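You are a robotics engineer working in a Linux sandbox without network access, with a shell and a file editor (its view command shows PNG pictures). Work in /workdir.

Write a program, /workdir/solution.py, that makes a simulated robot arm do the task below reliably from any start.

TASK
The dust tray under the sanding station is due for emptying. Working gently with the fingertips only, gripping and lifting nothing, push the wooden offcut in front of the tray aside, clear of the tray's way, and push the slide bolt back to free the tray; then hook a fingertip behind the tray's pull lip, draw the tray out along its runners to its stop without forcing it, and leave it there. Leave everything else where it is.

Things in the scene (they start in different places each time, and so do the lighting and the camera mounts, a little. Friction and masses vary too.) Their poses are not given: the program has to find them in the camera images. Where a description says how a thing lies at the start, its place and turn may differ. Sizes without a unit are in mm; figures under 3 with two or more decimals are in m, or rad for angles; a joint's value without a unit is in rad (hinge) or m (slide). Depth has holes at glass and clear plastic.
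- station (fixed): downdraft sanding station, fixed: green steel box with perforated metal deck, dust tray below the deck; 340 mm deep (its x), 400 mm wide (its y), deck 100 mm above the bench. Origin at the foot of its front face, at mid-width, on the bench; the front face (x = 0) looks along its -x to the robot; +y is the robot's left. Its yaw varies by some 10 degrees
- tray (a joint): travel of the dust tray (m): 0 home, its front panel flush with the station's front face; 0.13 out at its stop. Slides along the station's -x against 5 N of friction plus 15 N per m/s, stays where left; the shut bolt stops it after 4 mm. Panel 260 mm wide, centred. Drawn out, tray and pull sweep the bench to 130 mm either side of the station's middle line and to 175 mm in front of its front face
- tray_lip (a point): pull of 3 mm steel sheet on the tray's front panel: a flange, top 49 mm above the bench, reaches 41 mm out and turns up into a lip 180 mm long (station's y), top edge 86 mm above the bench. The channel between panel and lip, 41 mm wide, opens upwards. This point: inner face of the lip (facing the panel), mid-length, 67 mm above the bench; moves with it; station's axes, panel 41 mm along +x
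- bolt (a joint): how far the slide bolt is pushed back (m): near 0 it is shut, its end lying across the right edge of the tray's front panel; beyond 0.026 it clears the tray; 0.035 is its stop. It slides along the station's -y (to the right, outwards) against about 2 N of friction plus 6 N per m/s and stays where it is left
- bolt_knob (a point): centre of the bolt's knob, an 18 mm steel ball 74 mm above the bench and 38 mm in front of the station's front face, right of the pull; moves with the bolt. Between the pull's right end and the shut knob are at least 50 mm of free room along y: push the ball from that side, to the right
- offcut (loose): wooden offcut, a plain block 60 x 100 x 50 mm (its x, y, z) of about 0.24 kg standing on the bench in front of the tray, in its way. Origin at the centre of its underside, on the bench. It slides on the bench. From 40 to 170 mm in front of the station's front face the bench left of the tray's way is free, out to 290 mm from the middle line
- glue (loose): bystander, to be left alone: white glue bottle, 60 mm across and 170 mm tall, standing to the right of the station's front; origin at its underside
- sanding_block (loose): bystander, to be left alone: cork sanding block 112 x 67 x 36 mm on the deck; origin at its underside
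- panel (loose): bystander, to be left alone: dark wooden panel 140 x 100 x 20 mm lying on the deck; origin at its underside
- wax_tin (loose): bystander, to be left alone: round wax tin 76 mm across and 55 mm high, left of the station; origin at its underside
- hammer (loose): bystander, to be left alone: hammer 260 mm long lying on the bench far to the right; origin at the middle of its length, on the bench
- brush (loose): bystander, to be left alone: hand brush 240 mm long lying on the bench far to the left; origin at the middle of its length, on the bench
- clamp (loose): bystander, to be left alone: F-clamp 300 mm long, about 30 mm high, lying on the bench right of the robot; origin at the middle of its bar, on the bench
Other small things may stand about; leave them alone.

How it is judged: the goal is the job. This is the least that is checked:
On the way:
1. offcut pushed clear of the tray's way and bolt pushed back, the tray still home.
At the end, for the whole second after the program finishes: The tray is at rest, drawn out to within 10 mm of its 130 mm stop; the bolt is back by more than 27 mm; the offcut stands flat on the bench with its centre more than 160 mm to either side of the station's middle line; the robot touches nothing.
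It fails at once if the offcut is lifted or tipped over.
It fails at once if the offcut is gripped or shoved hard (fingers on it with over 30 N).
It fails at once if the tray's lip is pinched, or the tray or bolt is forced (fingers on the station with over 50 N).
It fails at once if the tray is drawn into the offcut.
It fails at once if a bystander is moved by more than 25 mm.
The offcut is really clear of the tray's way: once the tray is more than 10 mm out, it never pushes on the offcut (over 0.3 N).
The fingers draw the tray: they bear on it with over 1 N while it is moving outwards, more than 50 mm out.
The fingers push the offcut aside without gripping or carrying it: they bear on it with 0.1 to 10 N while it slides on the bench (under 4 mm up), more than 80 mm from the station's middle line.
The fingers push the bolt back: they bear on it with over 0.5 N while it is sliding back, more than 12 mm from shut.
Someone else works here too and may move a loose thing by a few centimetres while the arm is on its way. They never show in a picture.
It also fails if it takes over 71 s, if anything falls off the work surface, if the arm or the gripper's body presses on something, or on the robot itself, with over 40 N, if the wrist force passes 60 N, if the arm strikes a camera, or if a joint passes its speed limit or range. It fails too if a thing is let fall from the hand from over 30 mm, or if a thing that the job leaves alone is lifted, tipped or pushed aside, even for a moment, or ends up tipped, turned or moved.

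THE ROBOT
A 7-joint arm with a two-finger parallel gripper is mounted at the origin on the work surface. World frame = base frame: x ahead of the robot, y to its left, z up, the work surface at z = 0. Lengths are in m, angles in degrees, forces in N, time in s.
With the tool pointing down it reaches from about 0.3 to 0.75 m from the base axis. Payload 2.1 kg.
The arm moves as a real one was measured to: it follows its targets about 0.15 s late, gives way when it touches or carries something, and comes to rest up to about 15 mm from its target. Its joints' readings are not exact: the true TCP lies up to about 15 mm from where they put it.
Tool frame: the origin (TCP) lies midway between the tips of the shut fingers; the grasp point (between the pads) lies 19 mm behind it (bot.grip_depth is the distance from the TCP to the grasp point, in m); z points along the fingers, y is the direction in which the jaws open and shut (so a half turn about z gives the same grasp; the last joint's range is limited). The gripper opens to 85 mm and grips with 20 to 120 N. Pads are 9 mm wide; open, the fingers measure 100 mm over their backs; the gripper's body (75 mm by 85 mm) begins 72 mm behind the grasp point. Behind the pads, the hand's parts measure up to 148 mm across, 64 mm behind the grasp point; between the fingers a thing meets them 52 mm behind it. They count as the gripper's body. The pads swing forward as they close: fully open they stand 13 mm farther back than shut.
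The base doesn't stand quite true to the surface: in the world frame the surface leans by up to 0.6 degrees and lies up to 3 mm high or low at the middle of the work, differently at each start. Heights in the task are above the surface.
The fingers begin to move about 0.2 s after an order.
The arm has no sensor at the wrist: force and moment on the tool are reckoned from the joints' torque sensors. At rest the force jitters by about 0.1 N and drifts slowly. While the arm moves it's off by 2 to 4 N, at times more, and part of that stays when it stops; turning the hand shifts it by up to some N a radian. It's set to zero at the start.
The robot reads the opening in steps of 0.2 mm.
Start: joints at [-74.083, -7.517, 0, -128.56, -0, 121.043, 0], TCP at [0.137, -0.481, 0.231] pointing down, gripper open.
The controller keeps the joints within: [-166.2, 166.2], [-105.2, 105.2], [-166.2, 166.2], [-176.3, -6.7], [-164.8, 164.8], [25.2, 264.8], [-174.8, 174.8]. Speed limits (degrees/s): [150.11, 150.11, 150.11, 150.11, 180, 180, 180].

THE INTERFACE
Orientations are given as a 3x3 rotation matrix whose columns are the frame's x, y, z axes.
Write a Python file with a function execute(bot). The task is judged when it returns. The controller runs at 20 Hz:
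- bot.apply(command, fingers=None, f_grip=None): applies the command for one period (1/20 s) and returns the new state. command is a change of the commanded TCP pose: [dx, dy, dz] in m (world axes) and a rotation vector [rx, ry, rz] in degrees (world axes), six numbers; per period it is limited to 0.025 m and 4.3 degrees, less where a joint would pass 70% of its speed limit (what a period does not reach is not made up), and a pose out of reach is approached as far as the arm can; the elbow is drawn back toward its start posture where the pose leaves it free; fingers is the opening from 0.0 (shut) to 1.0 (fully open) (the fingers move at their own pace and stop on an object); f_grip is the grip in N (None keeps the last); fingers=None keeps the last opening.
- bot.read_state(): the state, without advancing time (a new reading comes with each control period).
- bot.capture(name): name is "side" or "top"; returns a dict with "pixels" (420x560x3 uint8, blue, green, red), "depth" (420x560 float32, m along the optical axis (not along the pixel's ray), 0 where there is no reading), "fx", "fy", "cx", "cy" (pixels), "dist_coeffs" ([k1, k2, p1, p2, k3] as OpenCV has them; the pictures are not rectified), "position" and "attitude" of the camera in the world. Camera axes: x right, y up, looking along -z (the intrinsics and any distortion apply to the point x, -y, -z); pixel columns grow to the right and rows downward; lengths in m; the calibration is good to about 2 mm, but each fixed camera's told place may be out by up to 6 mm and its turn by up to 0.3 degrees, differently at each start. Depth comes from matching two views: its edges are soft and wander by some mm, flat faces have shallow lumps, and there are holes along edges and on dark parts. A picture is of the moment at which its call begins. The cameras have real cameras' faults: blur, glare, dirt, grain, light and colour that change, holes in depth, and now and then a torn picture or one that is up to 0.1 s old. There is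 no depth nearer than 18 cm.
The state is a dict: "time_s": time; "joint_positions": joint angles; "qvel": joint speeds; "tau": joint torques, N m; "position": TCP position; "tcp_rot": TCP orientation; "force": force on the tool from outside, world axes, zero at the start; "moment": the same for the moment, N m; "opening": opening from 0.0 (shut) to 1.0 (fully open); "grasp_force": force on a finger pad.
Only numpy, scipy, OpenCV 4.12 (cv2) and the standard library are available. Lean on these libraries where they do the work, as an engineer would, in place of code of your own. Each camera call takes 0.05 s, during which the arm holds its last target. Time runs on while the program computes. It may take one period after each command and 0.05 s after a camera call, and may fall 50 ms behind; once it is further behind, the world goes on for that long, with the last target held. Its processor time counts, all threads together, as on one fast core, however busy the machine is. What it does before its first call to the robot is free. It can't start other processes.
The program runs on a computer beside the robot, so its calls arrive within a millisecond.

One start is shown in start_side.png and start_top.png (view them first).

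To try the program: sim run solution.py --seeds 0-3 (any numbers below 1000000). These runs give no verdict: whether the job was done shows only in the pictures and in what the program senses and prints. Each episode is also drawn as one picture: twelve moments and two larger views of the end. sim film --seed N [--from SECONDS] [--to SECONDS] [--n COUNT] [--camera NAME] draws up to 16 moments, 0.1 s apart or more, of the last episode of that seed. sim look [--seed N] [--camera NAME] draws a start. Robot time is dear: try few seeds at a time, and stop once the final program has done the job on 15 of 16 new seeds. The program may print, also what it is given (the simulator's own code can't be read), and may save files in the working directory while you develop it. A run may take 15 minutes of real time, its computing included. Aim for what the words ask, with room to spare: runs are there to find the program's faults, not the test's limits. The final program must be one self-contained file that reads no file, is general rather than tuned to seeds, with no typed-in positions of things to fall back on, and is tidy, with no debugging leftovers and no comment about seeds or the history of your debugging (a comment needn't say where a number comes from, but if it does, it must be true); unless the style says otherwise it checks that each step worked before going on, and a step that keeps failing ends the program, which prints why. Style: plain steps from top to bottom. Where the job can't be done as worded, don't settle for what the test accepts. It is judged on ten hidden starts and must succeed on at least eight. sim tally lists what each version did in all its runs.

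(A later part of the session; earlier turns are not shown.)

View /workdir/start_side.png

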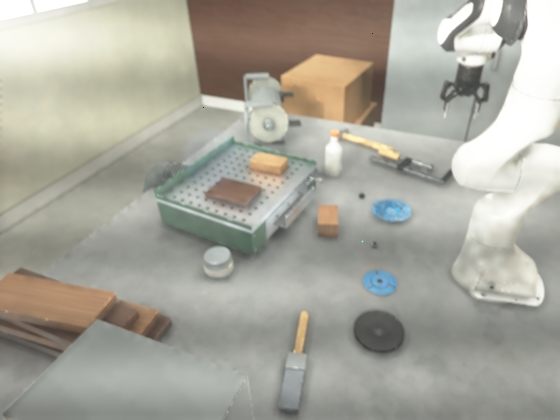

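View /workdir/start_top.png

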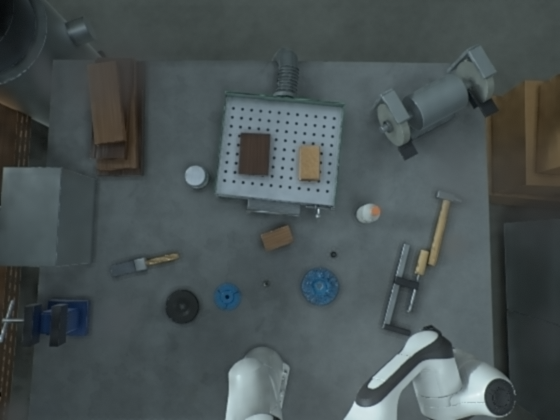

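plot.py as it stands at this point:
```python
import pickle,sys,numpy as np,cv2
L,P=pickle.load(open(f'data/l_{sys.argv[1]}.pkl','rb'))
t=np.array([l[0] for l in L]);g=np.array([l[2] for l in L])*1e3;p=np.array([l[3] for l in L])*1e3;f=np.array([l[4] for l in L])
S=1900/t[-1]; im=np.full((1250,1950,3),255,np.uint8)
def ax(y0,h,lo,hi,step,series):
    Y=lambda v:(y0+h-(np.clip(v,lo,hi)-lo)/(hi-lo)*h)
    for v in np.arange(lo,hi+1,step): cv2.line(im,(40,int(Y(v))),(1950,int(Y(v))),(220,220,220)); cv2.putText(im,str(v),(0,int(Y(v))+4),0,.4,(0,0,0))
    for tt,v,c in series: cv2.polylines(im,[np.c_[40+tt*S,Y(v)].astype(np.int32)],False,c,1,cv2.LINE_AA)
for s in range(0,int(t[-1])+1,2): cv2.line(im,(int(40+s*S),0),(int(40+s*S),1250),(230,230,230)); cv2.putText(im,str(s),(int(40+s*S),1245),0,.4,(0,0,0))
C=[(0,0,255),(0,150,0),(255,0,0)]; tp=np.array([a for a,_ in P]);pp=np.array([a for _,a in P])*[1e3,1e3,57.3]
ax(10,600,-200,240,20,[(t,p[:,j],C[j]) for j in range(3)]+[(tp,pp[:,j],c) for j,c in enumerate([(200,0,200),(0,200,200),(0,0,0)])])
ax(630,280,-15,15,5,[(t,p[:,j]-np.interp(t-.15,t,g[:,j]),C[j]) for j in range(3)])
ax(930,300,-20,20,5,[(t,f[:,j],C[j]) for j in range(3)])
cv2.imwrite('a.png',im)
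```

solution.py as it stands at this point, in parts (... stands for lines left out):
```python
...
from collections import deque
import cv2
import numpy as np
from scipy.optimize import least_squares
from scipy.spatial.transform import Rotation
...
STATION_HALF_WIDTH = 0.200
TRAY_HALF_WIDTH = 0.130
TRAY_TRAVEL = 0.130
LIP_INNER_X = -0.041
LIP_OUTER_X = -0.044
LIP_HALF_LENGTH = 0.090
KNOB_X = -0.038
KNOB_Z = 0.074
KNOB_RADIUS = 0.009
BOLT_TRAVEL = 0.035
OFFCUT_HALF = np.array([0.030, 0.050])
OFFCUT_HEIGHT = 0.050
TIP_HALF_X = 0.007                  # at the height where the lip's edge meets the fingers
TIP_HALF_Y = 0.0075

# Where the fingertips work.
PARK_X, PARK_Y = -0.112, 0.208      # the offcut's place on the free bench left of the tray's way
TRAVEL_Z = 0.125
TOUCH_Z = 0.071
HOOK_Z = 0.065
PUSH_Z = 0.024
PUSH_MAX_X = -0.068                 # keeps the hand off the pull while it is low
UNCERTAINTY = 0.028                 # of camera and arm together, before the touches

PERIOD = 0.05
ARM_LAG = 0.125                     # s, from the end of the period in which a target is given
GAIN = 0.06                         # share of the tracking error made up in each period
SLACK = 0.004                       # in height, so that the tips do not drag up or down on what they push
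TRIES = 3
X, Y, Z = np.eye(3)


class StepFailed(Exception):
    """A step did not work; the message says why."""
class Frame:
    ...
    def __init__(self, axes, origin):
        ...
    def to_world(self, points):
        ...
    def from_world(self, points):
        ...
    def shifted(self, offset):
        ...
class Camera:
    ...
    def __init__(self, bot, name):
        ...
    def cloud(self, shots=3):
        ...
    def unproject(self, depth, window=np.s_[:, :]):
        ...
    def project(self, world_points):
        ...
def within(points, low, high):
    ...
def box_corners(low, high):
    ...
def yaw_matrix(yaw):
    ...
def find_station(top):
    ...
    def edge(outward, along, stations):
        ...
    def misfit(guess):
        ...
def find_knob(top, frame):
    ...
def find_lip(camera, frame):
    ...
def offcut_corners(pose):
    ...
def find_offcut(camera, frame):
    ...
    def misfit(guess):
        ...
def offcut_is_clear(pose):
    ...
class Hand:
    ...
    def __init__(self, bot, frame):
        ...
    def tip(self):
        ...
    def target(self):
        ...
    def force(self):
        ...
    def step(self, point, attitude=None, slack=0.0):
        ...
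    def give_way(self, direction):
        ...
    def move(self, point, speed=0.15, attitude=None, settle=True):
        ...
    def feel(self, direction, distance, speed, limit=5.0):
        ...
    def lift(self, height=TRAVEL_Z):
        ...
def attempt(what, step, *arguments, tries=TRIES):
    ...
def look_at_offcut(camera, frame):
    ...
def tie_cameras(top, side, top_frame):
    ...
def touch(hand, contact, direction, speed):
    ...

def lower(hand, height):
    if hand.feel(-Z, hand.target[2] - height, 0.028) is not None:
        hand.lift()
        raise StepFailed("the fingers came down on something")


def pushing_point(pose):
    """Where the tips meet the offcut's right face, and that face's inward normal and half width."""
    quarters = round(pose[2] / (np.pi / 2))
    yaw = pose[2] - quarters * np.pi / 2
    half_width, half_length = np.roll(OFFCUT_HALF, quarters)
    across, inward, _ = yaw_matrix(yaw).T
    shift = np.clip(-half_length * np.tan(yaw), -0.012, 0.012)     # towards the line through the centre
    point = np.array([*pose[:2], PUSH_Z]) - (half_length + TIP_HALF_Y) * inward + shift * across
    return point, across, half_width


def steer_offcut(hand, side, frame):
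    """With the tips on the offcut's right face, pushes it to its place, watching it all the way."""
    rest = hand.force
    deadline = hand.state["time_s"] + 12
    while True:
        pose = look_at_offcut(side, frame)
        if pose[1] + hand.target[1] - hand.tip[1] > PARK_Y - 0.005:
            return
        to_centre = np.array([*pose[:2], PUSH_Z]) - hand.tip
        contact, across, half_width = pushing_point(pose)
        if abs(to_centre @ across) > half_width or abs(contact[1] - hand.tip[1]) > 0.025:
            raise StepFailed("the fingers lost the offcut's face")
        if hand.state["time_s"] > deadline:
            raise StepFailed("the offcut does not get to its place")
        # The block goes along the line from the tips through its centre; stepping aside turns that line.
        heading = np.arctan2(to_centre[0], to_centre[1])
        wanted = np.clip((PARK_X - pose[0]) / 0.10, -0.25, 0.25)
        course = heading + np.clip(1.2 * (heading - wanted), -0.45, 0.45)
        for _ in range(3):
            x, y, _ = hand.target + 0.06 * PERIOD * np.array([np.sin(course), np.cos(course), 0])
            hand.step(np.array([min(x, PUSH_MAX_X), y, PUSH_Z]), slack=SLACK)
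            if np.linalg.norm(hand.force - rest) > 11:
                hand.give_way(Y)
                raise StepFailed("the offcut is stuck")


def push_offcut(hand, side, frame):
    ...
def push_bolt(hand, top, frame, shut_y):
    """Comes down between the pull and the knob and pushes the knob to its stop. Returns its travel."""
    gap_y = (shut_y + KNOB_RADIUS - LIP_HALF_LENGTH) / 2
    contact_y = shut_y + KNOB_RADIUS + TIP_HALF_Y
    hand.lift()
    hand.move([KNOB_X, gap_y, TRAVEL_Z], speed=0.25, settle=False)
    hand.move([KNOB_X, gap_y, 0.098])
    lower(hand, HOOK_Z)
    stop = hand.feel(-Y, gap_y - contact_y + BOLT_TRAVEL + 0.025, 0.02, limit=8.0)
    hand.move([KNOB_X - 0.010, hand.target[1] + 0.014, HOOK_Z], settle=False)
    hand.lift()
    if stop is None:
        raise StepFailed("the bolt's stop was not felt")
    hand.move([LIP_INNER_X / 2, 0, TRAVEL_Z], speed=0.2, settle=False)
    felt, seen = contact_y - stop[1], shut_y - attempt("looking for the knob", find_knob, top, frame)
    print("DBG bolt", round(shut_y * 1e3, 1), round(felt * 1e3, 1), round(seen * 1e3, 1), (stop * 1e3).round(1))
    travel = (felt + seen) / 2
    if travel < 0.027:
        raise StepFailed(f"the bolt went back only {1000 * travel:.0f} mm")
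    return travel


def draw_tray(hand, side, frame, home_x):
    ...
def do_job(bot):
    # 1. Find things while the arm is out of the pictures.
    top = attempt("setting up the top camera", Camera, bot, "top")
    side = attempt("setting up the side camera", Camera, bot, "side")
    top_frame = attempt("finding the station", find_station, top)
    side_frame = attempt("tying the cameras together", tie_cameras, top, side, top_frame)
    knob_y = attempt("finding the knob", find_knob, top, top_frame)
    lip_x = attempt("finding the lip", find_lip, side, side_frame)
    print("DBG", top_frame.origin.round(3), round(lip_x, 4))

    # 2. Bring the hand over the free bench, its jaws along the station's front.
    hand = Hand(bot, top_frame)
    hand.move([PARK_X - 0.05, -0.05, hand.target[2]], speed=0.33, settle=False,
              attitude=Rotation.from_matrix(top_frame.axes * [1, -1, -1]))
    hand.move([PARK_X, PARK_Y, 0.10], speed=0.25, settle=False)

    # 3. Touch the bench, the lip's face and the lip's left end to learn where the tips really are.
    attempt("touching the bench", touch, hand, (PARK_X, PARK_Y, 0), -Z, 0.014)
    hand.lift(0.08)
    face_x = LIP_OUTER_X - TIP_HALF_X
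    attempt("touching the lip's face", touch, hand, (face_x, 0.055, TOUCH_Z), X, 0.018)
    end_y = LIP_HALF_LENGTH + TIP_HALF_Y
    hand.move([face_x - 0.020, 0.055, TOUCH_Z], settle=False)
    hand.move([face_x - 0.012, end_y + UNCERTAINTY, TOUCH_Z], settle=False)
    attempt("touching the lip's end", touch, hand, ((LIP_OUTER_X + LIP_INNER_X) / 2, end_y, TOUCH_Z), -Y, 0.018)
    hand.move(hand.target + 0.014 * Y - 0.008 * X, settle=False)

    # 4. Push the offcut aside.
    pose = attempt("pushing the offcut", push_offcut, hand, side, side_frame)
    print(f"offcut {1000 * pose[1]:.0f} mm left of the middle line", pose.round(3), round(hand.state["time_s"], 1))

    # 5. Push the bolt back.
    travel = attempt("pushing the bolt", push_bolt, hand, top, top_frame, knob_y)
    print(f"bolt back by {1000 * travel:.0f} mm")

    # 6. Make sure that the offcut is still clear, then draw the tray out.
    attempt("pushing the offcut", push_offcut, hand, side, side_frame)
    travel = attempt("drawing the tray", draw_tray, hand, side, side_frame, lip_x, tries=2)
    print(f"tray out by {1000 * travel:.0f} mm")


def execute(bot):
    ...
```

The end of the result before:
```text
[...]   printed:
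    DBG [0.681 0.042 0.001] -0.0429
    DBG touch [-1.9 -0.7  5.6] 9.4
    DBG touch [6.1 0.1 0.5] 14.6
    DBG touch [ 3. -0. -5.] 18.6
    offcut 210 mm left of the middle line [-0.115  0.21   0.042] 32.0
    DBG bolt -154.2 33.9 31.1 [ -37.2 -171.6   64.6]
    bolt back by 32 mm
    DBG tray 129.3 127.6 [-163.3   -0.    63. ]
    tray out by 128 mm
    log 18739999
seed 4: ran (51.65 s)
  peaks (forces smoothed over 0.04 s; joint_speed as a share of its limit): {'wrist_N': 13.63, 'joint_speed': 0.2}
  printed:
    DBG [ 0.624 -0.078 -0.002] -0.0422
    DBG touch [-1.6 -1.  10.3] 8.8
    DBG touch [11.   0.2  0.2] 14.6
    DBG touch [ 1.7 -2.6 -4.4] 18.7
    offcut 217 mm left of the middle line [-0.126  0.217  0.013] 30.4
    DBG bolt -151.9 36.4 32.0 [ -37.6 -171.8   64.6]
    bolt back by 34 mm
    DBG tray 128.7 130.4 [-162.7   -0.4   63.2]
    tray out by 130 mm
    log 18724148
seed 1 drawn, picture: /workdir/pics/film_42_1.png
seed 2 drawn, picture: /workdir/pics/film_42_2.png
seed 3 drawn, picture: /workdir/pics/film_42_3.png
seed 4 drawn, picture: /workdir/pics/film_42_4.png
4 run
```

```bash
cd /workdir; python3 plot.py 18744035; cat > pp.py <<'E'
import pickle,sys,numpy as np
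np.set_printoptions(precision=1,suppress=True,linewidth=200)
for k in sys.argv[1:]:
    L,P=pickle.load(open(f'data/l_{k}.pkl','rb')); T=np.array([l[0] for l in L]); print(k)
    for t,p in P[2:9]+P[9::2]:
        l=L[min(np.searchsorted(T,t-.051),len(L)-1)]; r=p[:2]-l[3][:2]
        print(f'{t:.2f}',p*[1e3,1e3,57.3],l[2]*1e3,l[3]*1e3,l[4],'head',np.degrees(np.arctan2(*r)).round(1),'local',(np.array([[np.cos(p[2]),np.sin(p[2])],[-np.sin(p[2]),np.cos(p[2])]])@-r)*1e3)
E
python3 pp.py 18744035 18745234 18724148
```

View /workdir/a.png

View /workdir/pics/film_42_1.png

```text
18744035
0.80 [-121.3   -2.2  -21. ] [-531.8 -514.6  229.6] [-532.  -515.   229.6] [-0.2  0.1  0.2] head 38.7 local [-200.2 -625.7]
0.85 [-116.   -15.1  -21.2] [-531.8 -514.6  229.6] [-532.  -515.   229.6] [-0.2  0.1  0.2] head 39.8 local [-206.7 -616.6]
0.90 [-115.8  -15.6  -21. ] [-531.8 -514.6  229.6] [-532.  -515.   229.6] [-0.2  0.1  0.2] head 39.8 local [-209.7 -615.3]
0.95 [-116.   -15.1  -21.2] [-531.8 -514.6  229.6] [-532.  -515.   229.6] [-0.2  0.1  0.2] head 39.8 local [-206.7 -616.6]
21.25 [-121.1   -2.7  -21.2] [-51.  114.5 125. ] [-50.5 115.4 123.4] [ 2.8  6.  -1.7] head -149.1 local [ 23.2 135.6]
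24.00 [-121.8   -2.   -22.1] [-130.6  -82.7   68. ] [-133.1  -82.7   66.1] [ 1.2  6.  -0.5] head 7.9 local [ 19.9 -79.1]
26.30 [-121.4   -0.8  -20.6] [-130.6  -60.7   24. ] [-129.7  -63.3   22.5] [ 2.2  3.7 -0.8] head 7.6 local [ 14.3 -61.4]
26.50 [-120.8    2.3  -23.5] [-129.   -51.8   24. ] [-129.5  -60.5   22.5] [ 1.6  2.2 -0.6] head 7.9 local [ 17.  -61.1]
26.90 [-122.1   21.2  -15.3] [-125.9  -34.1   24. ] [-127.2  -40.4   23.6] [ 1.3  3.1 -0.2] head 4.8 local [ 11.3 -60.8]
27.30 [-122.    37.8  -13. ] [-125.2  -16.1   24. ] [-125.4  -22.8   24.3] [ 1.5  3.1 -0.9] head 3.2 local [ 10.3 -59.8]
27.70 [-124.3   55.7  -11. ] [-125.6    1.9   24. ] [-125.    -4.4   24.1] [ 1.5  3.3 -0.2] head 0.7 local [ 10.8 -59.2]
28.10 [-127.8   72.5   -9.1] [-128.4   19.7   24. ] [-126.    13.7   24. ] [ 2.9  2.6 -0.4] head -1.7 local [ 11.1 -57.7]
28.50 [-131.8   88.2   -6.9] [-133.9   36.8   24. ] [-127.6   31.6   24. ] [ 1.8  2.3 -0.3] head -4.3 local [ 11.  -55.7]
28.90 [-136.1  105.8   -2.7] [-141.5   53.1   24. ] [-130.6   47.5   23.2] [2.2 2.5 3.3] head -5.4 local [  8.3 -58. ]
29.30 [-142.7  122.1   -8.6] [-149.8   69.    24. ] [-141.3   63.9   23. ] [2.6 2.8 3.1] head -1.4 local [ 10.2 -57.4]
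29.70 [-149.7  137.9  -11.5] [-155.5   86.1   24. ] [-151.4   80.3   22.8] [2.5 1.9 3.3] head 1.7 local [  9.9 -56.8]
30.10 [-154.5  157.1  -12.7] [-159.5  103.7   24. ] [-157.4   97.6   22.7] [1.  1.6 3.7] head 2.8 local [ 10.2 -58.6]
30.50 [-158.2  175.1  -14.5] [-162.7  121.4   24. ] [-161.8  115.1   22.6] [3.5 3.9 2.6] head 3.4 local [ 11.6 -59. ]
30.90 [-162.1  192.3  -16.4] [-165.6  139.1   24. ] [-166.3  132.7   22.6] [2.8 2.6 2.7] head 4.1 local [ 12.7 -58.3]
32.70 [-166.5  211.4  -18.6] [-166.9  130.   125. ] [-165.4  131.   125.1] [ 2.2  5.3 -1.4] head -0.8 local [ 26.7 -75.8]
18745234
0.80 [-119.3  -41.6   -9.9] [-451.7 -597.1  236.3] [-451.9 -597.6  236.3] [0.  0.1 0.1] head 30.9 local [-231.6 -605.1]
0.85 [-117.5  -36.9  -12.1] [-451.7 -597.1  236.3] [-451.9 -597.6  236.3] [0.  0.1 0.1] head 30.8 local [-209.9 -618.1]
0.90 [-117.5  -36.9  -12.1] [-451.7 -597.1  236.3] [-451.9 -597.6  236.3] [0.  0.1 0.1] head 30.8 local [-209.9 -618.1]
0.95 [-117.5  -36.9  -12.1] [-451.7 -597.1  236.3] [-451.9 -597.6  236.3] [0.  0.1 0.1] head 30.8 local [-209.9 -618.1]
19.55 [-118.8  -41.6  -12.1] [-51.  114.5 125. ] [-50.7 115.5 123.3] [-0.1  1.6 -0.9] head -156.5 local [ 33.6 167.9]
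22.35 [-118.8  -41.4  -12.1] [-120.4 -122.1   68. ] [-123.1 -122.4   65.3] [-1.1  1.6  0.6] head 3.0 local [ 12.8 -80.2]
24.65 [-118.8  -42.1  -11.9] [-120.4 -100.1   24. ] [-119.9 -102.9   23.4] [ 0.3 -1.   0.3] head 1.1 local [ 11.4 -59.8]
24.85 [-119.2  -39.9  -11.9] [-120.7  -91.1   24. ] [-120.  -100.1   23.4] [-0.3 -2.6 -0.1] head 0.8 local [ 11.5 -59. ]
25.25 [-122.7  -19.7   -9.9] [-122.4  -73.2   24. ] [-121.2  -79.6   23.5] [-0.1 -0.6 -1.5] head -1.4 local [ 11.7 -58.8]
25.65 [-127.    -0.9   -8.2] [-126.1  -55.5   24. ] [-123.2  -61.8   23.4] [-0.1 -2.1  0.5] head -3.6 local [ 12.4 -59.7]
26.05 [-130.4   14.7   -7.1] [-132.3  -38.6   24. ] [-125.9  -43.8   23.3] [ 0.6 -0.5  0.9] head -4.4 local [ 11.6 -57.5]
26.45 [-136.1   33.1   -5.7] [-139.8  -22.3   24. ] [-130.8  -27.    22.1] [-0.  -1.3  1.5] head -5.0 local [ 11.2 -59.3]
26.85 [-142.6   49.6   -8.8] [-147.7   -6.1   24. ] [-141.1  -10.7   19.9] [ 0.5 -0.9  1.6] head -1.4 local [ 10.7 -59.3]
27.25 [-148.5   65.9  -11.9] [-153.4   10.9   24. ] [-150.     5.9   19.9] [ 0.9 -1.1  0.3] head 1.4 local [ 10.9 -59. ]
27.65 [-151.4   79.   -14.4] [-157.4   28.5   24. ] [-155.7   22.9   19.9] [-0.1 -1.8  0.8] head 4.4 local [  9.8 -55.4]
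28.05 [-155.3   99.9  -17.5] [-159.8   46.3   24. ] [-160.7   39.9   20. ] [ 1.  -0.7 -0.1] head 5.1 local [ 13.  -58.9]
28.45 [-158.4  117.2  -19.1] [-161.5   64.2   24. ] [-165.1   56.9   20.8] [-0.  -1.1 -0.3] head 6.3 local [ 13.4 -59.2]
28.85 [-158.6  131.4  -17.5] [-162.4   82.2   24. ] [-165.3   74.8   24.4] [ 0.3 -1.6  1.2] head 6.8 local [ 10.6 -55.9]
29.25 [-158.5  149.6  -14.9] [-163.3  100.2   24. ] [-163.6   93.5   24.7] [-0.5 -2.3  1. ] head 5.2 local [  9.5 -55.5]
29.65 [-159.9  168.5  -14.5] [-165.7  118.    24. ] [-163.4  112.2   24.7] [-0.7 -1.   1.2] head 3.6 local [ 10.7 -55.4]
30.05 [-161.4  186.   -15. ] [-168.5  135.8   24. ] [-165.8  130.3   24.6] [-0.8 -1.9  1.6] head 4.5 local [ 10.2 -55. ]
30.45 [-163.9  202.8  -15.2] [-170.9  153.6   24. ] [-168.   148.4   24.6] [-0.4 -1.3  1.2] head 4.3 local [ 10.3 -53.6]
42.00 [-164.8  213.2  -16.1] [-20.5   0.  124.5] [-20.4   2.  124.8] [-2.   0.2 -0.2] head -34.4 local [ 197.4 -162.8]
18724148
0.80 [-126.5   37.7   21.2] [-433.4 -461.2  226.9] [-433.8 -461.7  226.9] [ 0.2  0.2 -0.2] head 31.6 local [-467.  -354.6]
0.85 [-122.1   39.7   20.9] [-433.4 -461.2  226.9] [-433.8 -461.7  226.9] [ 0.2  0.2 -0.2] head 31.9 local [-469.9 -357.4]
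0.90 [-121.8   38.7   20.8] [-433.4 -461.2  226.9] [-433.8 -461.7  226.9] [ 0.2  0.2 -0.2] head 31.9 local [-469.2 -357.1]
0.95 [-121.6   39.7   21.1] [-433.4 -461.2  226.9] [-433.8 -461.7  226.9] [ 0.2  0.2 -0.2] head 31.9 local [-471.8 -355.3]
20.00 [-126.7   36.8   21.1] [-48.8 114.5 125. ] [-50.  113.8 123.5] [ 3.9  1.2 -1.2] head -135.1 local [99.3 44.1]
22.55 [-126.8   40.8   21.2] [-117.2  -43.1   68. ] [-120.   -44.    65.2] [3.2 0.  0.6] head -4.6 local [-24.3 -81.6]
24.85 [-127.1   40.9   23.3] [-117.2  -21.1   24. ] [-116.1  -24.6   22.4] [ 4.7 -2.1 -0.8] head -9.6 local [-15.7 -64.4]
25.05 [-127.8   45.3   23.3] [-121.9  -13.5   24. ] [-115.9  -21.2   22.4] [ 3.2 -2.9  0. ] head -10.2 local [-15.3 -65.9]
25.45 [-129.4   60.9   18.5] [-131.5    1.8   24. ] [-121.3   -4.7   19.9] [ 5.5 -2.7  1.9] head -7.0 local [-13.2 -64.7]
25.85 [-133.6   78.9   11.3] [-138.9   18.1   24. ] [-133.1   11.9   19.9] [ 5.2 -2.4  1.2] head -0.4 local [-12.7 -65.7]
26.25 [-132.7   92.     2.4] [-142.    35.8   24. ] [-140.5   29.7   19.6] [ 5.5 -2.8 -0.6] head 7.1 local [-10.3 -61.9]
26.65 [-134.4  112.7   -0. ] [-141.7   53.8   24. ] [-142.2   48.    19.7] [ 4.2 -2.4  0.1] head 6.9 local [ -7.8 -64.6]
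27.05 [-133.1  128.2    0.4] [-141.6   71.8   24. ] [-143.8   65.9   19.9] [ 4.6 -2.5 -0.5] head 9.7 local [-11.1 -62.3]
27.45 [-133.   146.2   -3.3] [-139.5   89.6   24. ] [-143.8   83.5   21.3] [ 4.1 -1.9  0.1] head 9.7 local [ -7.1 -63.2]
27.85 [-131.1  159.3    0.6] [-137.2  107.5   24. ] [-140.9  101.3   24.8] [ 3.6 -2.2 -0.3] head 9.6 local [-10.4 -57.9]
28.25 [-131.6  180.1    2.1] [-136.   125.4   24. ] [-136.3  119.3   25.2] [ 4.1 -3.3 -0. ] head 4.4 local [ -7.  -60.6]
28.65 [-127.5  197.1    2.8] [-135.7  143.3   24. ] [-135.6  137.5   25.3] [ 3.8 -3.5  1.2] head 7.8 local [-11.  -59.1]
30.45 [-125.9  216.6    0.8] [-134.7  134.3  125. ] [-134.6  132.8  124.3] [ 4.1 -0.3 -2. ] head 5.9 local [ -9.8 -83.7]
```

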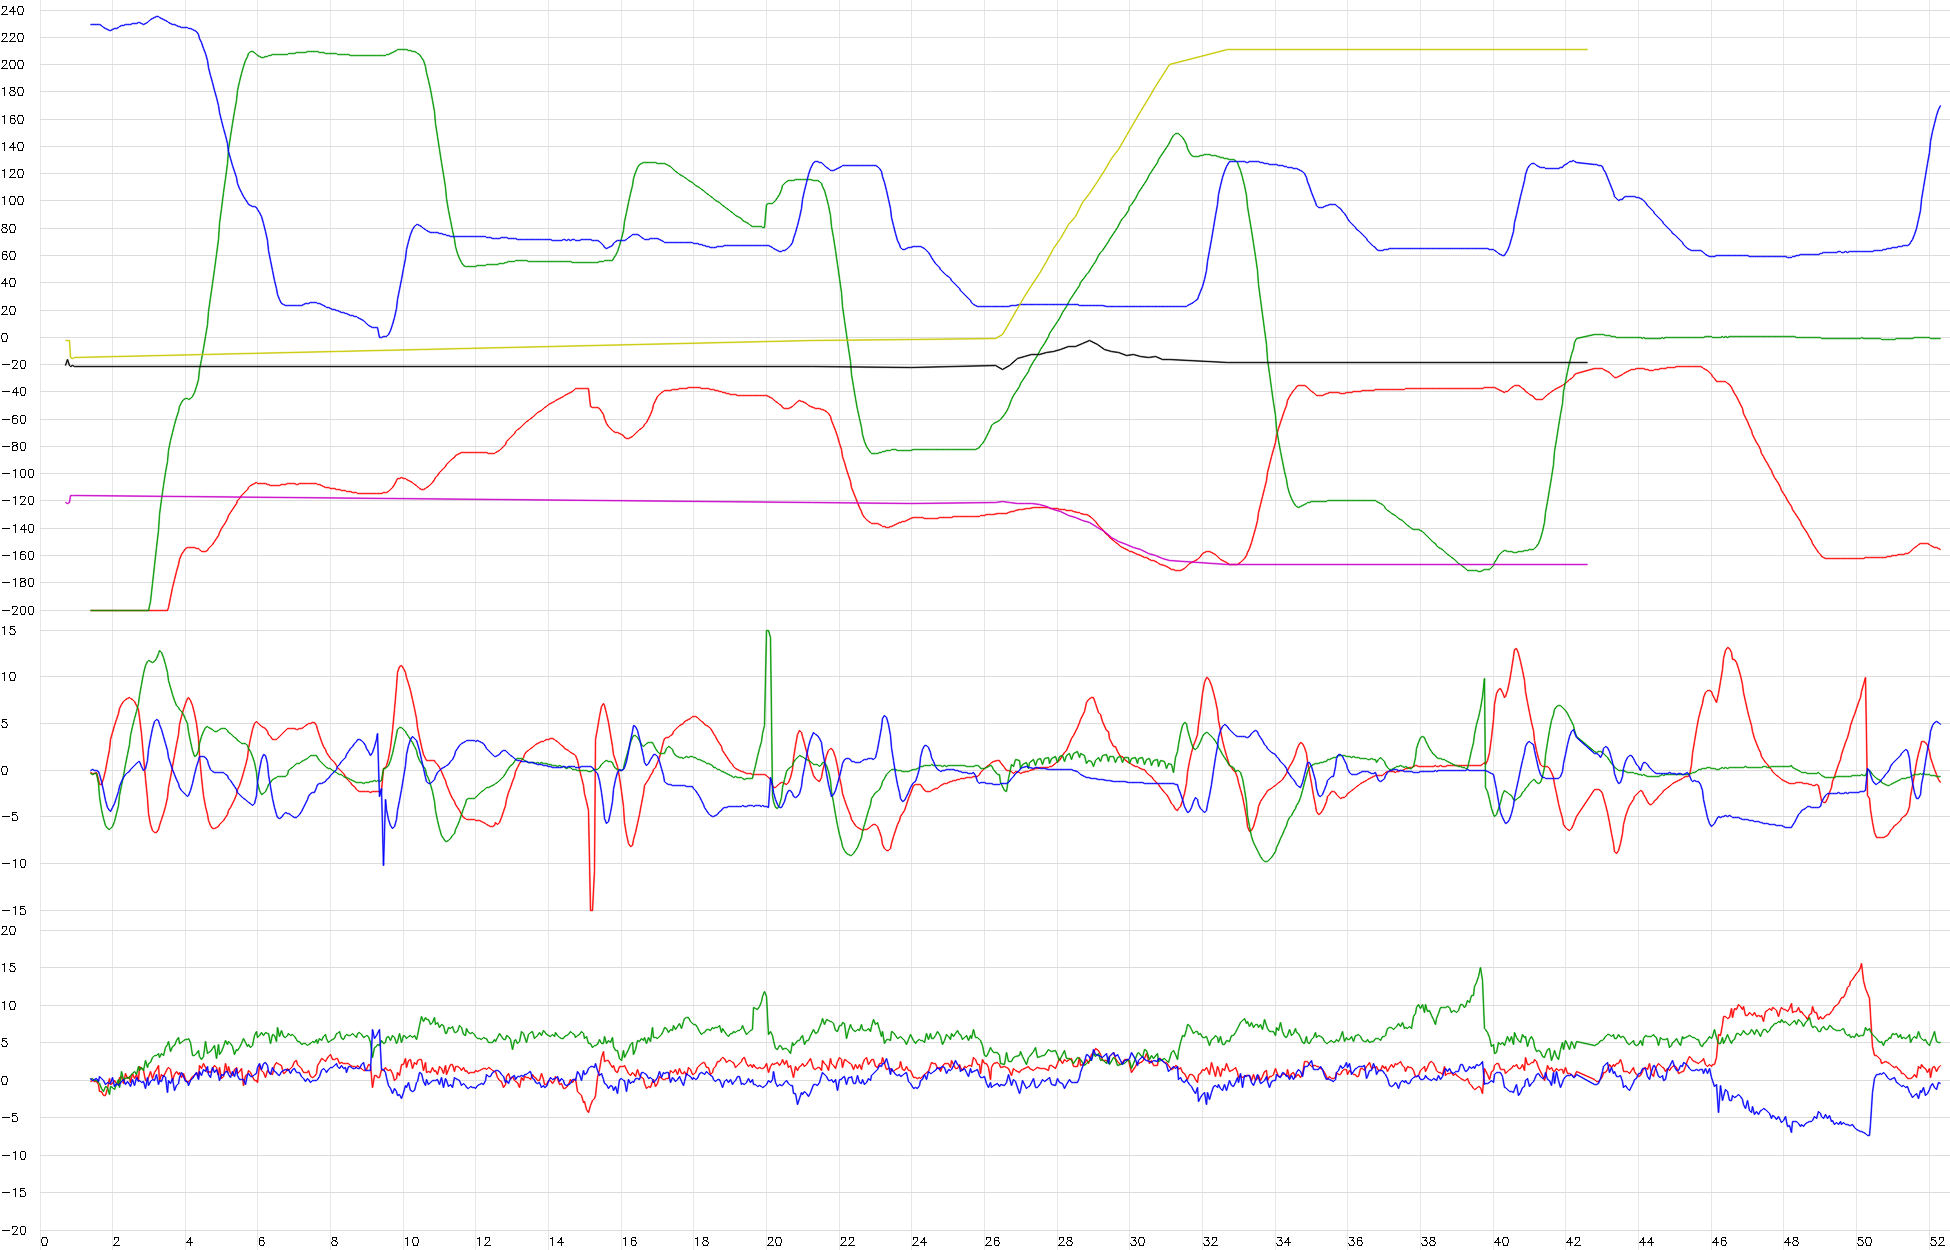

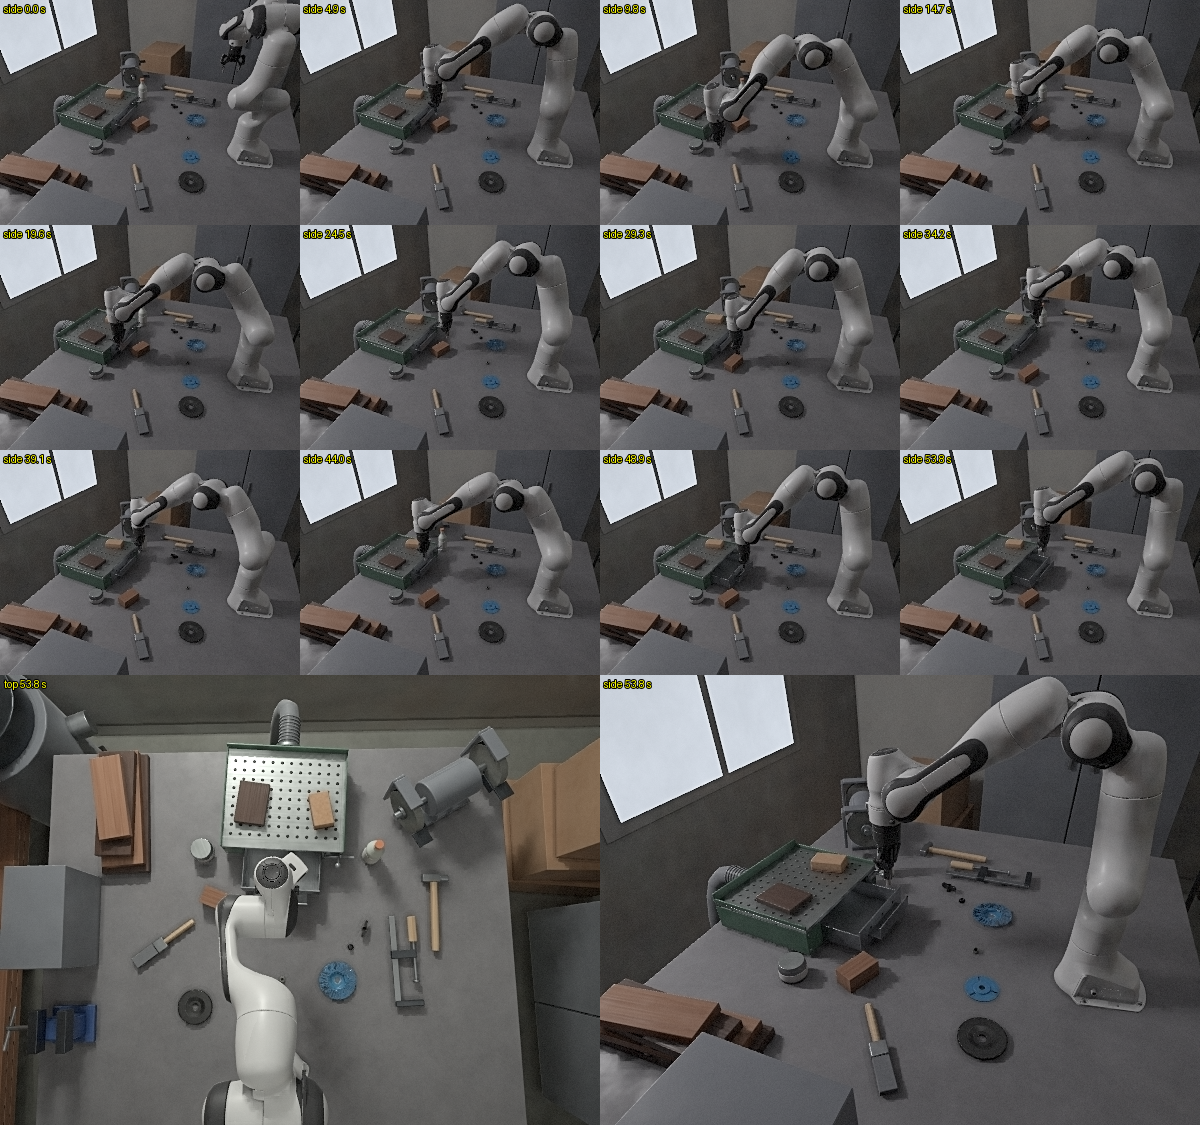

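```bash
cd /workdir; python3 - <<'E'
s=open('solution.py').read()
def rep(a,b):
    global s
    assert s.count(a)==1,a
    s=s.replace(a,b)
a=s.index("def pushing_point"); b=s.index("def steer_offcut")
s=s[:a]+'''def right_face(pose):
    """Where the tips meet the middle of the offcut's right face, the face's turn and its half width."""
    quarters = round(pose[2] / (np.pi / 2))
    turn = pose[2] - quarters * np.pi / 2
    half_width, half_length = np.roll(OFFCUT_HALF, quarters)
    middle = np.array([*pose[:2], PUSH_Z]) - half_length * yaw_matrix(turn)[:, 1]
    return middle - (TIP_HALF_Y + TIP_HALF_X * abs(np.tan(turn))) * Y, turn, half_width


'''+s[b:]
a=s.index("        to_centre = np.array([*pose[:2], PUSH_Z]) - hand.tip"); b=s.index("        course = heading")
s=s[:a]+'''        contact, turn, half_width = right_face(pose)
        across, inward, _ = (hand.tip - contact) @ yaw_matrix(turn)
        if abs(across) > half_width or abs(inward) > 0.022:
            raise StepFailed("the fingers lost the offcut's face")
        if hand.state["time_s"] > deadline:
            raise StepFailed("the offcut does not get to its place")
        # The block goes along the line from the point of contact through its centre, and stepping
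        # aside turns that line. A turned block touches a corner of the fingers.
        corner = hand.tip[:2] + [-TIP_HALF_X * np.clip(turn / 0.07, -1, 1), TIP_HALF_Y]
        heading = np.arctan2(*(pose[:2] - corner))
        wanted = np.clip((PARK_X - pose[0]) / 0.08, -0.3, 0.3)
'''+s[b:]
s=s.replace("pushing_point(","right_face(")
rep("SLACK = 0.004 ","SLACK = 0.006 ")
rep("HOOK_Z = 0.065","HOOK_Z = 0.066")
rep("((LIP_OUTER_X + LIP_INNER_X) / 2, end_y, TOUCH_Z)","(LIP_OUTER_X, end_y, TOUCH_Z)")
rep('''    if travel < 0.027:
        raise StepFailed(f"the bolt went back only {1000 * travel:.0f} mm")''','''    if travel < 0.022:      # the bolt may have started a few mm from shut
        raise StepFailed(f"the fingers were stopped after only {1000 * travel:.0f} mm")''')
rep('print(f"bolt back by {1000 * travel:.0f} mm")','print(f"bolt at its stop after {1000 * travel:.0f} mm")')
open('solution.py','w').write(s)
E
cat solution.py tail.py > dev.py; sim run dev.py --seeds 1,2,5,120 | tee o.txt; python3 pp.py $(awk '/ log /{print $2}' o.txt)
```

```text
seed 1: ran (53.45 s)
  peaks (forces smoothed over 0.04 s; joint_speed as a share of its limit): {'wrist_N': 13.5, 'joint_speed': 0.2}
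  printed:
    DBG [ 0.705 -0.007 -0.003] -0.0421
    DBG touch [-2.3 -1.2  7.5] 9.3
    DBG touch [13.6 -0.1  0.4] 15.1
    DBG touch [ -0.5 -16.7  -4.2] 19.9
    offcut 215 mm left of the middle line [-0.123  0.215 -0.194] 32.6
    DBG bolt -161.1 26.7 28.1 [ -37.3 -171.4   66. ]
    bolt at its stop after 27 mm
    DBG tray 127.9 129.1 [-161.9    0.5   59.3]
    tray out by 128 mm
    log 19019299
seed 2: ran (53.1 s)
  peaks (forces smoothed over 0.04 s; joint_speed as a share of its limit): {'wrist_N': 14.35, 'joint_speed': 0.23}
  printed:
    DBG [0.663 0.055 0.001] -0.0439
    DBG touch [-2.  -1.5  7.1] 9.3
    DBG touch [0.6 0.4 3.8] 14.1
    DBG touch [-0.5 -8.4 -3.9] 18.2
    offcut 210 mm left of the middle line [-0.116  0.21  -0.322] 31.8
    DBG bolt -158.4 29.9 28.3 [ -37.4 -171.8   65.6]
    bolt at its stop after 29 mm
    DBG tray 129.3 128.4 [-163.3   -0.7   61.7]
    tray out by 129 mm
    log 19023698
seed 5: ran (52.85 s)
  peaks (forces smoothed over 0.04 s; joint_speed as a share of its limit): {'wrist_N': 14.44, 'joint_speed': 0.23}
  printed:
    DBG [ 0.59   0.003 -0.001] -0.0441
    DBG touch [-1.5 -0.9  6.3] 9.2
    DBG touch [7.8 0.5 1.2] 14.6
    DBG touch [ 0.5 -6.1 -4.6] 18.8
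    offcut 206 mm left of the middle line [-0.121  0.206 -0.301] 31.6
    DBG bolt -152.0 36.8 34.2 [ -37.8 -172.3   65.7]
    bolt at its stop after 36 mm
    DBG tray 128.6 130.0 [-162.6   -1.    61.8]
    tray out by 129 mm
    log 19038091
seed 120: ran (52.4 s)
  peaks (forces smoothed over 0.04 s; joint_speed as a share of its limit): {'wrist_N': 13.8, 'joint_speed': 0.27}
  printed:
    DBG [ 0.695 -0.052 -0.001] -0.042
    DBG touch [-1.8 -0.5  5.2] 9.3
    DBG touch [8.9 0.2 0.5] 14.4
    DBG touch [ 3.7  0.9 -2.7] 18.2
    offcut 206 mm left of the middle line [-0.187  0.206 -0.408] 31.2
    DBG bolt -152.2 35.9 34.3 [ -36.9 -171.6   65.3]
    bolt at its stop after 35 mm
    DBG tray 128.7 129.3 [-162.7   -0.    59.8]
    tray out by 129 mm
    log 19035142
seed 1 drawn, picture: /workdir/pics/film_46_1.png
seed 2 drawn, picture: /workdir/pics/film_46_2.png
seed 5 drawn, picture: /workdir/pics/film_46_5.png
seed 120 drawn, picture: /workdir/pics/film_46_120.png
4 run
19019299
0.80 [-121.3   -2.2  -21. ] [-531.8 -514.6  229.6] [-532.  -515.   229.6] [-0.2  0.1  0.2] head 38.7 local [-200.2 -625.7]
0.85 [-116.   -15.1  -21.2] [-531.8 -514.6  229.6] [-532.  -515.   229.6] [-0.2  0.1  0.2] head 39.8 local [-206.7 -616.6]
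0.90 [-115.8  -15.6  -21. ] [-531.8 -514.6  229.6] [-532.  -515.   229.6] [-0.2  0.1  0.2] head 39.8 local [-209.7 -615.3]
0.95 [-116.   -15.1  -21.2] [-531.8 -514.6  229.6] [-532.  -515.   229.6] [-0.2  0.1  0.2] head 39.8 local [-206.7 -616.6]
21.25 [-121.    -2.7  -21.3] [-52.5 114.5 125. ] [-51.9 115.4 123.3] [ 2.8  6.  -1.7] head -149.6 local [ 21.5 135.2]
24.00 [-121.8   -1.9  -22. ] [-139.2  -81.5   68. ] [-141.7  -81.6   66.1] [ 1.2  6.  -0.5] head 14.0 local [ 11.5 -81.4]
26.30 [-121.1   -3.1  -21.2] [-139.2  -59.5   24. ] [-138.3  -61.9   22.5] [ 2.2  3.4 -0.9] head 16.3 local [  5.3 -61.1]
26.50 [-121.9    0.7  -21.8] [-136.6  -50.9   24. ] [-138.1  -59.5   22.5] [ 1.6  2.3 -0.6] head 15.0 local [  7.3 -61.9]
26.90 [-119.3   19.4  -19.2] [-131.7  -33.6   24. ] [-134.6  -39.7   24.3] [ 1.   3.1 -0.3] head 14.6 local [  4.9 -60.8]
27.30 [-115.8   36.5  -14.9] [-127.7  -16.1   24. ] [-128.4  -22.8   24.4] [ 0.9  3.2 -0.6] head 12.0 local [  3.1 -60.6]
27.70 [-114.2   54.5  -13.7] [-124.8    1.7   24. ] [-124.1   -4.6   24.2] [1.  3.2 0.2] head 9.5 local [  4.3 -59.8]
28.10 [-113.7   70.8  -11.2] [-123.5   19.6   24. ] [-121.9   13.5   24.1] [2.4 2.5 0.2] head 8.1 local [  3.2 -57.8]
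28.50 [-113.9   86.9  -10. ] [-123.    37.6   24. ] [-121.5   31.7   24.1] [1.4 2.1 0.2] head 7.9 local [  2.1 -55.6]
28.90 [-115.   107.6   -9.7] [-123.3   55.6   24. ] [-121.6   49.8   24. ] [ 1.2  3.4 -0.3] head 6.4 local [  3.3 -58.1]
29.30 [-115.7  124.6   -9.8] [-124.5   73.6   24. ] [-122.8   67.8   23.9] [ 1.2  3.2 -0.2] head 7.1 local [  2.7 -57.1]
29.70 [-117.2  140.3   -9.9] [-126.    91.5   24. ] [-124.2   85.8   23.8] [1.5 2.5 0.5] head 7.3 local [  2.5 -54.9]
30.10 [-118.6  161.7  -10.1] [-127.4  109.4   24. ] [-125.9  103.6   23.7] [0.4 2.2 0.8] head 7.2 local [  3.  -58.5]
30.50 [-119.3  178.1  -10. ] [-128.9  127.4   24. ] [-127.3  121.4   23.6] [ 2.9  4.5 -0.1] head 8.0 local [  2.  -57.1]
30.90 [-121.7  197.   -10.7] [-130.6  145.3   24. ] [-128.4  139.5   23.5] [2.2 3.1 0.6] head 6.6 local [  4.1 -57.7]
32.70 [-123.   215.5  -11.1] [-132.   136.2  125. ] [-132.7  136.3  124.3] [ 2.1  5.3 -1.4] head 7.0 local [  5.7 -79.6]
19023698
0.80 [-119.3  -41.6   -9.9] [-451.7 -597.1  236.3] [-451.9 -597.6  236.3] [0.  0.1 0.1] head 30.9 local [-231.6 -605.1]
0.85 [-117.5  -36.9  -12.1] [-451.7 -597.1  236.3] [-451.9 -597.6  236.3] [0.  0.1 0.1] head 30.8 local [-209.9 -618.1]
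0.90 [-117.5  -36.9  -12.1] [-451.7 -597.1  236.3] [-451.9 -597.6  236.3] [0.  0.1 0.1] head 30.8 local [-209.9 -618.1]
0.95 [-117.5  -36.9  -12.1] [-451.7 -597.1  236.3] [-451.9 -597.6  236.3] [0.  0.1 0.1] head 30.8 local [-209.9 -618.1]
19.55 [-118.8  -41.6  -12.1] [-52.5 114.5 125. ] [-52.1 115.5 123.2] [-0.1  1.6 -0.9] head -157.0 local [ 32.2 167.6]
22.35 [-119.   -41.2  -12.3] [-129.3 -121.5   68. ] [-132.1 -121.9   65.3] [-1.2  1.6  0.6] head 9.2 local [  4.4 -81.6]
24.65 [-118.9  -41.8  -11.8] [-129.3  -99.5   24. ] [-128.9 -102.5   23.3] [ 0.  -0.   0.6] head 9.3 local [  2.7 -61.4]
24.85 [-119.4  -40.1  -12.5] [-129.1  -90.5   24. ] [-128.9  -99.4   23.4] [-0.3 -2.6 -0.2] head 9.1 local [  3.6 -60. ]
25.25 [-119.4  -20.4  -13.2] [-128.8  -72.5   24. ] [-129.2  -79.1   24. ] [-0.4 -0.7 -1.6] head 9.4 local [  4.  -59.4]
25.65 [-120.1   -2.4  -10.5] [-128.8  -54.5   24. ] [-128.3  -61.1   24. ] [-0.5 -2.1  0.4] head 7.9 local [  2.7 -59.3]
26.05 [-120.    16.4  -12.5] [-129.7  -36.5   24. ] [-128.7  -42.6   24. ] [ 0.2 -0.5  0.7] head 8.4 local [  4.2 -59.6]
26.45 [-121.3   34.7  -12.4] [-130.1  -18.5   24. ] [-129.4  -24.3   24. ] [-1.1 -1.1 -0.5] head 7.8 local [  4.8 -59.3]
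26.85 [-120.1   51.3  -12.8] [-131.9   -0.6   24. ] [-130.1   -6.2   23.9] [-0.5 -1.1  0.7] head 9.8 local [  3.1 -58.3]
27.25 [-122.5   68.8  -13.3] [-132.6   17.4   24. ] [-131.    11.9   23.9] [ 0.1 -1.1 -0.5] head 8.5 local [  4.7 -57.3]
27.65 [-123.2   83.   -14.1] [-134.    35.3   24. ] [-132.2   29.8   23.9] [-0.6 -1.7  0.2] head 9.7 local [  4.2 -53.9]
28.05 [-122.7  104.9  -15.7] [-134.6   53.3   24. ] [-133.2   47.7   23.8] [ 0.4 -0.8 -0.4] head 10.4 local [  5.4 -57.9]
28.45 [-122.1  122.   -15.7] [-134.6   71.3   24. ] [-132.9   65.7   23.8] [-0.4 -1.3  0.6] head 10.8 local [  4.9 -57.1]
28.85 [-121.6  139.1  -16.2] [-134.3   89.3   24. ] [-132.1   83.9   23.7] [ 0.3 -1.7  1.9] head 10.7 local [  5.4 -55.9]
29.25 [-120.6  157.1  -17.1] [-133.9  107.3   24. ] [-132.4  101.7   23.8] [-0.3 -2.3  1. ] head 12.1 local [  5.  -56.4]
29.65 [-120.3  175.4  -18.3] [-131.9  125.2   24. ] [-132.   119.4   23.9] [-1.1 -1.   0.8] head 11.9 local [  6.4 -56.9]
30.05 [-117.8  192.   -18.2] [-130.3  143.1   24. ] [-130.4  137.1   23.9] [-1.3 -1.9  1.2] head 13.0 local [  5.1 -56.1]
31.85 [-116.   209.6  -18.5] [-128.8  134.   125. ] [-128.3  133.5  124.7] [ 0.2  1.9 -1.6] head 9.1 local [ 12.5 -76. ]
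19038091
0.80 [-125.5  -14.8  -26.7] [-418.9 -511.8  234.3] [-419.2 -512.3  234.4] [-0.1 -0.3  0. ] head 30.6 local [ -39.  -576.3]
0.85 [-120.7  -17.3  -27.5] [-418.9 -511.8  234.3] [-419.2 -512.3  234.4] [-0.1 -0.3  0. ] head 31.1 local [ -36.5 -576.9]
0.90 [-120.8  -17.   -27.4] [-418.9 -511.8  234.3] [-419.2 -512.3  234.4] [-0.1 -0.3  0. ] head 31.1 local [ -37.1 -577. ]
0.95 [-120.9  -17.2  -27.3] [-418.9 -511.8  234.3] [-419.2 -512.3  234.4] [-0.1 -0.3  0. ] head 31.1 local [ -38.1 -576.7]
20.05 [-125.   -14.9  -27.5] [-51.5 114.5 125. ] [-51.6 114.7 123.2] [-0.1 -3.1 -0.9] head -150.5 local [  5.3 148.8]
22.80 [-124.6  -15.4  -28.4] [-148.1  -92.4   68. ] [-151.   -94.7   64.7] [-1.7 -2.6  0.4] head 18.4 local [ 14.5 -82.3]
25.10 [-123.9  -16.1  -27.8] [-148.1  -70.4   24. ] [-146.5  -74.4   22. ] [-0.2 -4.   0.3] head 21.2 local [  7.1 -62.1]
25.30 [-124.1  -13.7  -27.5] [-143.9  -62.4   24. ] [-146.2  -71.4   22. ] [-0.7 -6.7 -0.2] head 21.0 local [  7.1 -61.5]
25.70 [-120.6    3.6  -26.2] [-135.5  -46.5   24. ] [-140.5  -53.    24.3] [-1.9 -5.1  0. ] head 19.4 local [  7.1 -59.6]
26.10 [-114.4   19.1  -22.2] [-127.9  -30.2   24. ] [-130.4  -37.    24.9] [-1.9 -5.2  1. ] head 15.9 local [  6.4 -58. ]
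26.50 [-110.6   37.2  -16.8] [-122.2  -13.2   24. ] [-122.1  -19.7   24.9] [-1.3 -5.5  0.3] head 11.4 local [  5.4 -57.8]
26.90 [-108.8   55.1  -13.2] [-118.7    4.5   24. ] [-117.3   -1.7   24.8] [-1.6 -4.9  1.2] head 8.5 local [  4.7 -57.3]
27.30 [-107.9   73.   -11.6] [-117.    22.4   24. ] [-115.1   16.5   24.8] [-2.2 -6.4  1.6] head 7.2 local [  4.3 -56.8]
27.70 [-109.7   91.   -11.2] [-116.7   40.4   24. ] [-114.3   34.7   24.8] [-1.3 -5.9  2.4] head 4.7 local [  6.4 -56.1]
28.10 [-112.   109.8  -11.2] [-118.4   58.3   24. ] [-115.8   52.8   24.8] [-1.5 -5.6  1.8] head 3.9 local [  7.3 -56.7]
28.50 [-113.3  126.7  -11. ] [-120.6   76.2   24. ] [-118.8   70.6   24.7] [-0.9 -6.1  2. ] head 5.6 local [  5.4 -56.2]
28.90 [-116.3  144.7  -11.6] [-122.7   94.    24. ] [-120.8   88.5   24.8] [-0.5 -6.7  1.2] head 4.6 local [  6.9 -55.9]
29.30 [-119.1  162.4  -12. ] [-125.9  111.7   24. ] [-123.7  106.1   24.7] [-0.1 -5.1  1.9] head 4.6 local [  7.2 -56. ]
29.70 [-120.6  179.7  -14.2] [-129.4  129.4   24. ] [-127.4  123.6   24.8] [-1.2 -5.9  1.5] head 6.9 local [  7.1 -56. ]
30.10 [-121.2  197.4  -16.3] [-131.5  147.3   24. ] [-130.3  141.5   24.8] [-0.7 -5.4  1.8] head 9.2 local [  7.  -56.2]
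41.80 [-121.2  206.   -17.5] [-20.5  -0.  124.5] [-22.3   2.5 126.2] [-2.  -3.7  0.9] head -25.9 local [ 155.6 -164.2]
19035142
0.80 [-120.7    1.9   25.7] [-577.2 -405.2  224.3] [-577.7 -405.6  224.3] [-0.2  0.2 -0.2] head 48.3 local [-588.6 -168.5]
0.85 [-119.    18.    29.3] [-577.2 -405.2  224.3] [-577.7 -405.6  224.3] [-0.2  0.2 -0.2] head 47.3 local [-607.3 -144.7]
0.90 [-119.   18.   30.] [-577.2 -405.2  224.3] [-577.7 -405.6  224.3] [-0.2  0.2 -0.2] head 47.3 local [-609.  -137.5]
0.95 [-119.   18.   30.] [-577.2 -405.2  224.3] [-577.7 -405.6  224.3] [-0.2  0.2 -0.2] head 47.3 local [-609.  -137.5]
19.55 [-120.4    2.    29.3] [-48.3 114.5 125. ] [-46.8 114.  123.6] [-0.9  0.5 -0.6] head -146.7 local [119.   61.5]
22.20 [-120.5    1.9   30.1] [-95.9 -75.   68. ] [-98.9 -74.6  65.8] [-2.  -0.9  0.2] head -15.7 local [-19.6 -77. ]
24.50 [-120.5    1.8   29.3] [-95.9 -53.   24. ] [-92.2 -55.6  22.8] [-1.5 -1.8 -0.4] head -26.2 local [ -3.4 -64. ]
24.70 [-120.3    1.3   29.3] [-102.7  -47.1   24. ] [-91.8 -52.5  22.6] [-2.  -2.  -1.1] head -27.9 local [ -1.5 -60.9]
25.10 [-128.4   11.7   25.7] [-116.6  -35.6   24. ] [-103.   -41.8   18.3] [ 0.5 -2.5  0.5] head -25.4 local [ -0.3 -59.2]
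25.50 [-140.4   28.9   17.2] [-129.5  -23.1   24. ] [-120.6  -28.4   18.4] [ 0.4 -2.1 -0.3] head -19.0 local [  1.9 -60.6]
25.90 [-147.9   43.5   10.7] [-140.5   -8.9   24. ] [-134.6  -14.1   18.4] [ 0.4 -1.9  0.4] head -13.0 local [  2.4 -59. ]
26.30 [-154.6   58.4    5.7] [-149.8    6.5   24. ] [-145.7    1.4   18.5] [ 0.7 -2.7 -0.1] head -8.9 local [  3.2 -57.6]
26.70 [-159.1   75.4    0.3] [-156.8   23.1   24. ] [-154.4   17.7   18.8] [-0.4 -3.8 -0.7] head -4.7 local [  4.4 -57.7]
27.10 [-164.3   89.8   -0.3] [-166.    38.6   24. ] [-162.1   33.9   18.8] [ 0.6 -1.9 -0.6] head -2.2 local [  2.5 -56. ]
27.50 [-171.6  107.4   -4.6] [-175.3   53.9   24. ] [-171.6   49.4   18.7] [ 0.5 -2.9 -0.3] head -0.0 local [  4.7 -57.8]
27.90 [-177.6  122.2   -9.5] [-185.    69.1   24. ] [-181.8   63.9   18.8] [-0.7 -3.5 -0.9] head 4.1 local [  5.6 -58.2]
28.30 [-182.   137.7  -15.2] [-192.5   85.5   24. ] [-190.8   79.7   18.9] [-0.4 -3.3 -0.3] head 8.6 local [  6.8 -58.3]
28.70 [-185.3  154.8  -17.9] [-197.1  102.8   24. ] [-196.4   96.8   19.2] [-1.1 -2.6 -0.6] head 10.8 local [  7.3 -58.6]
29.10 [-186.6  170.8  -20.5] [-199.8  120.6   24. ] [-199.9  114.4   19.4] [-0.  -3.1 -0.1] head 13.3 local [  7.2 -57.6]
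29.50 [-187.1  187.1  -21.5] [-200.9  138.6   24. ] [-201.7  132.3   19.5] [-0.8 -4.1 -0.7] head 14.9 local [  6.5 -56.3]
31.30 [-187.1  206.   -23.4] [-201.   129.6  125. ] [-200.5  126.9  125.4] [-0.9 -0.3 -1. ] head 9.6 local [ 19.1 -77.9]
```

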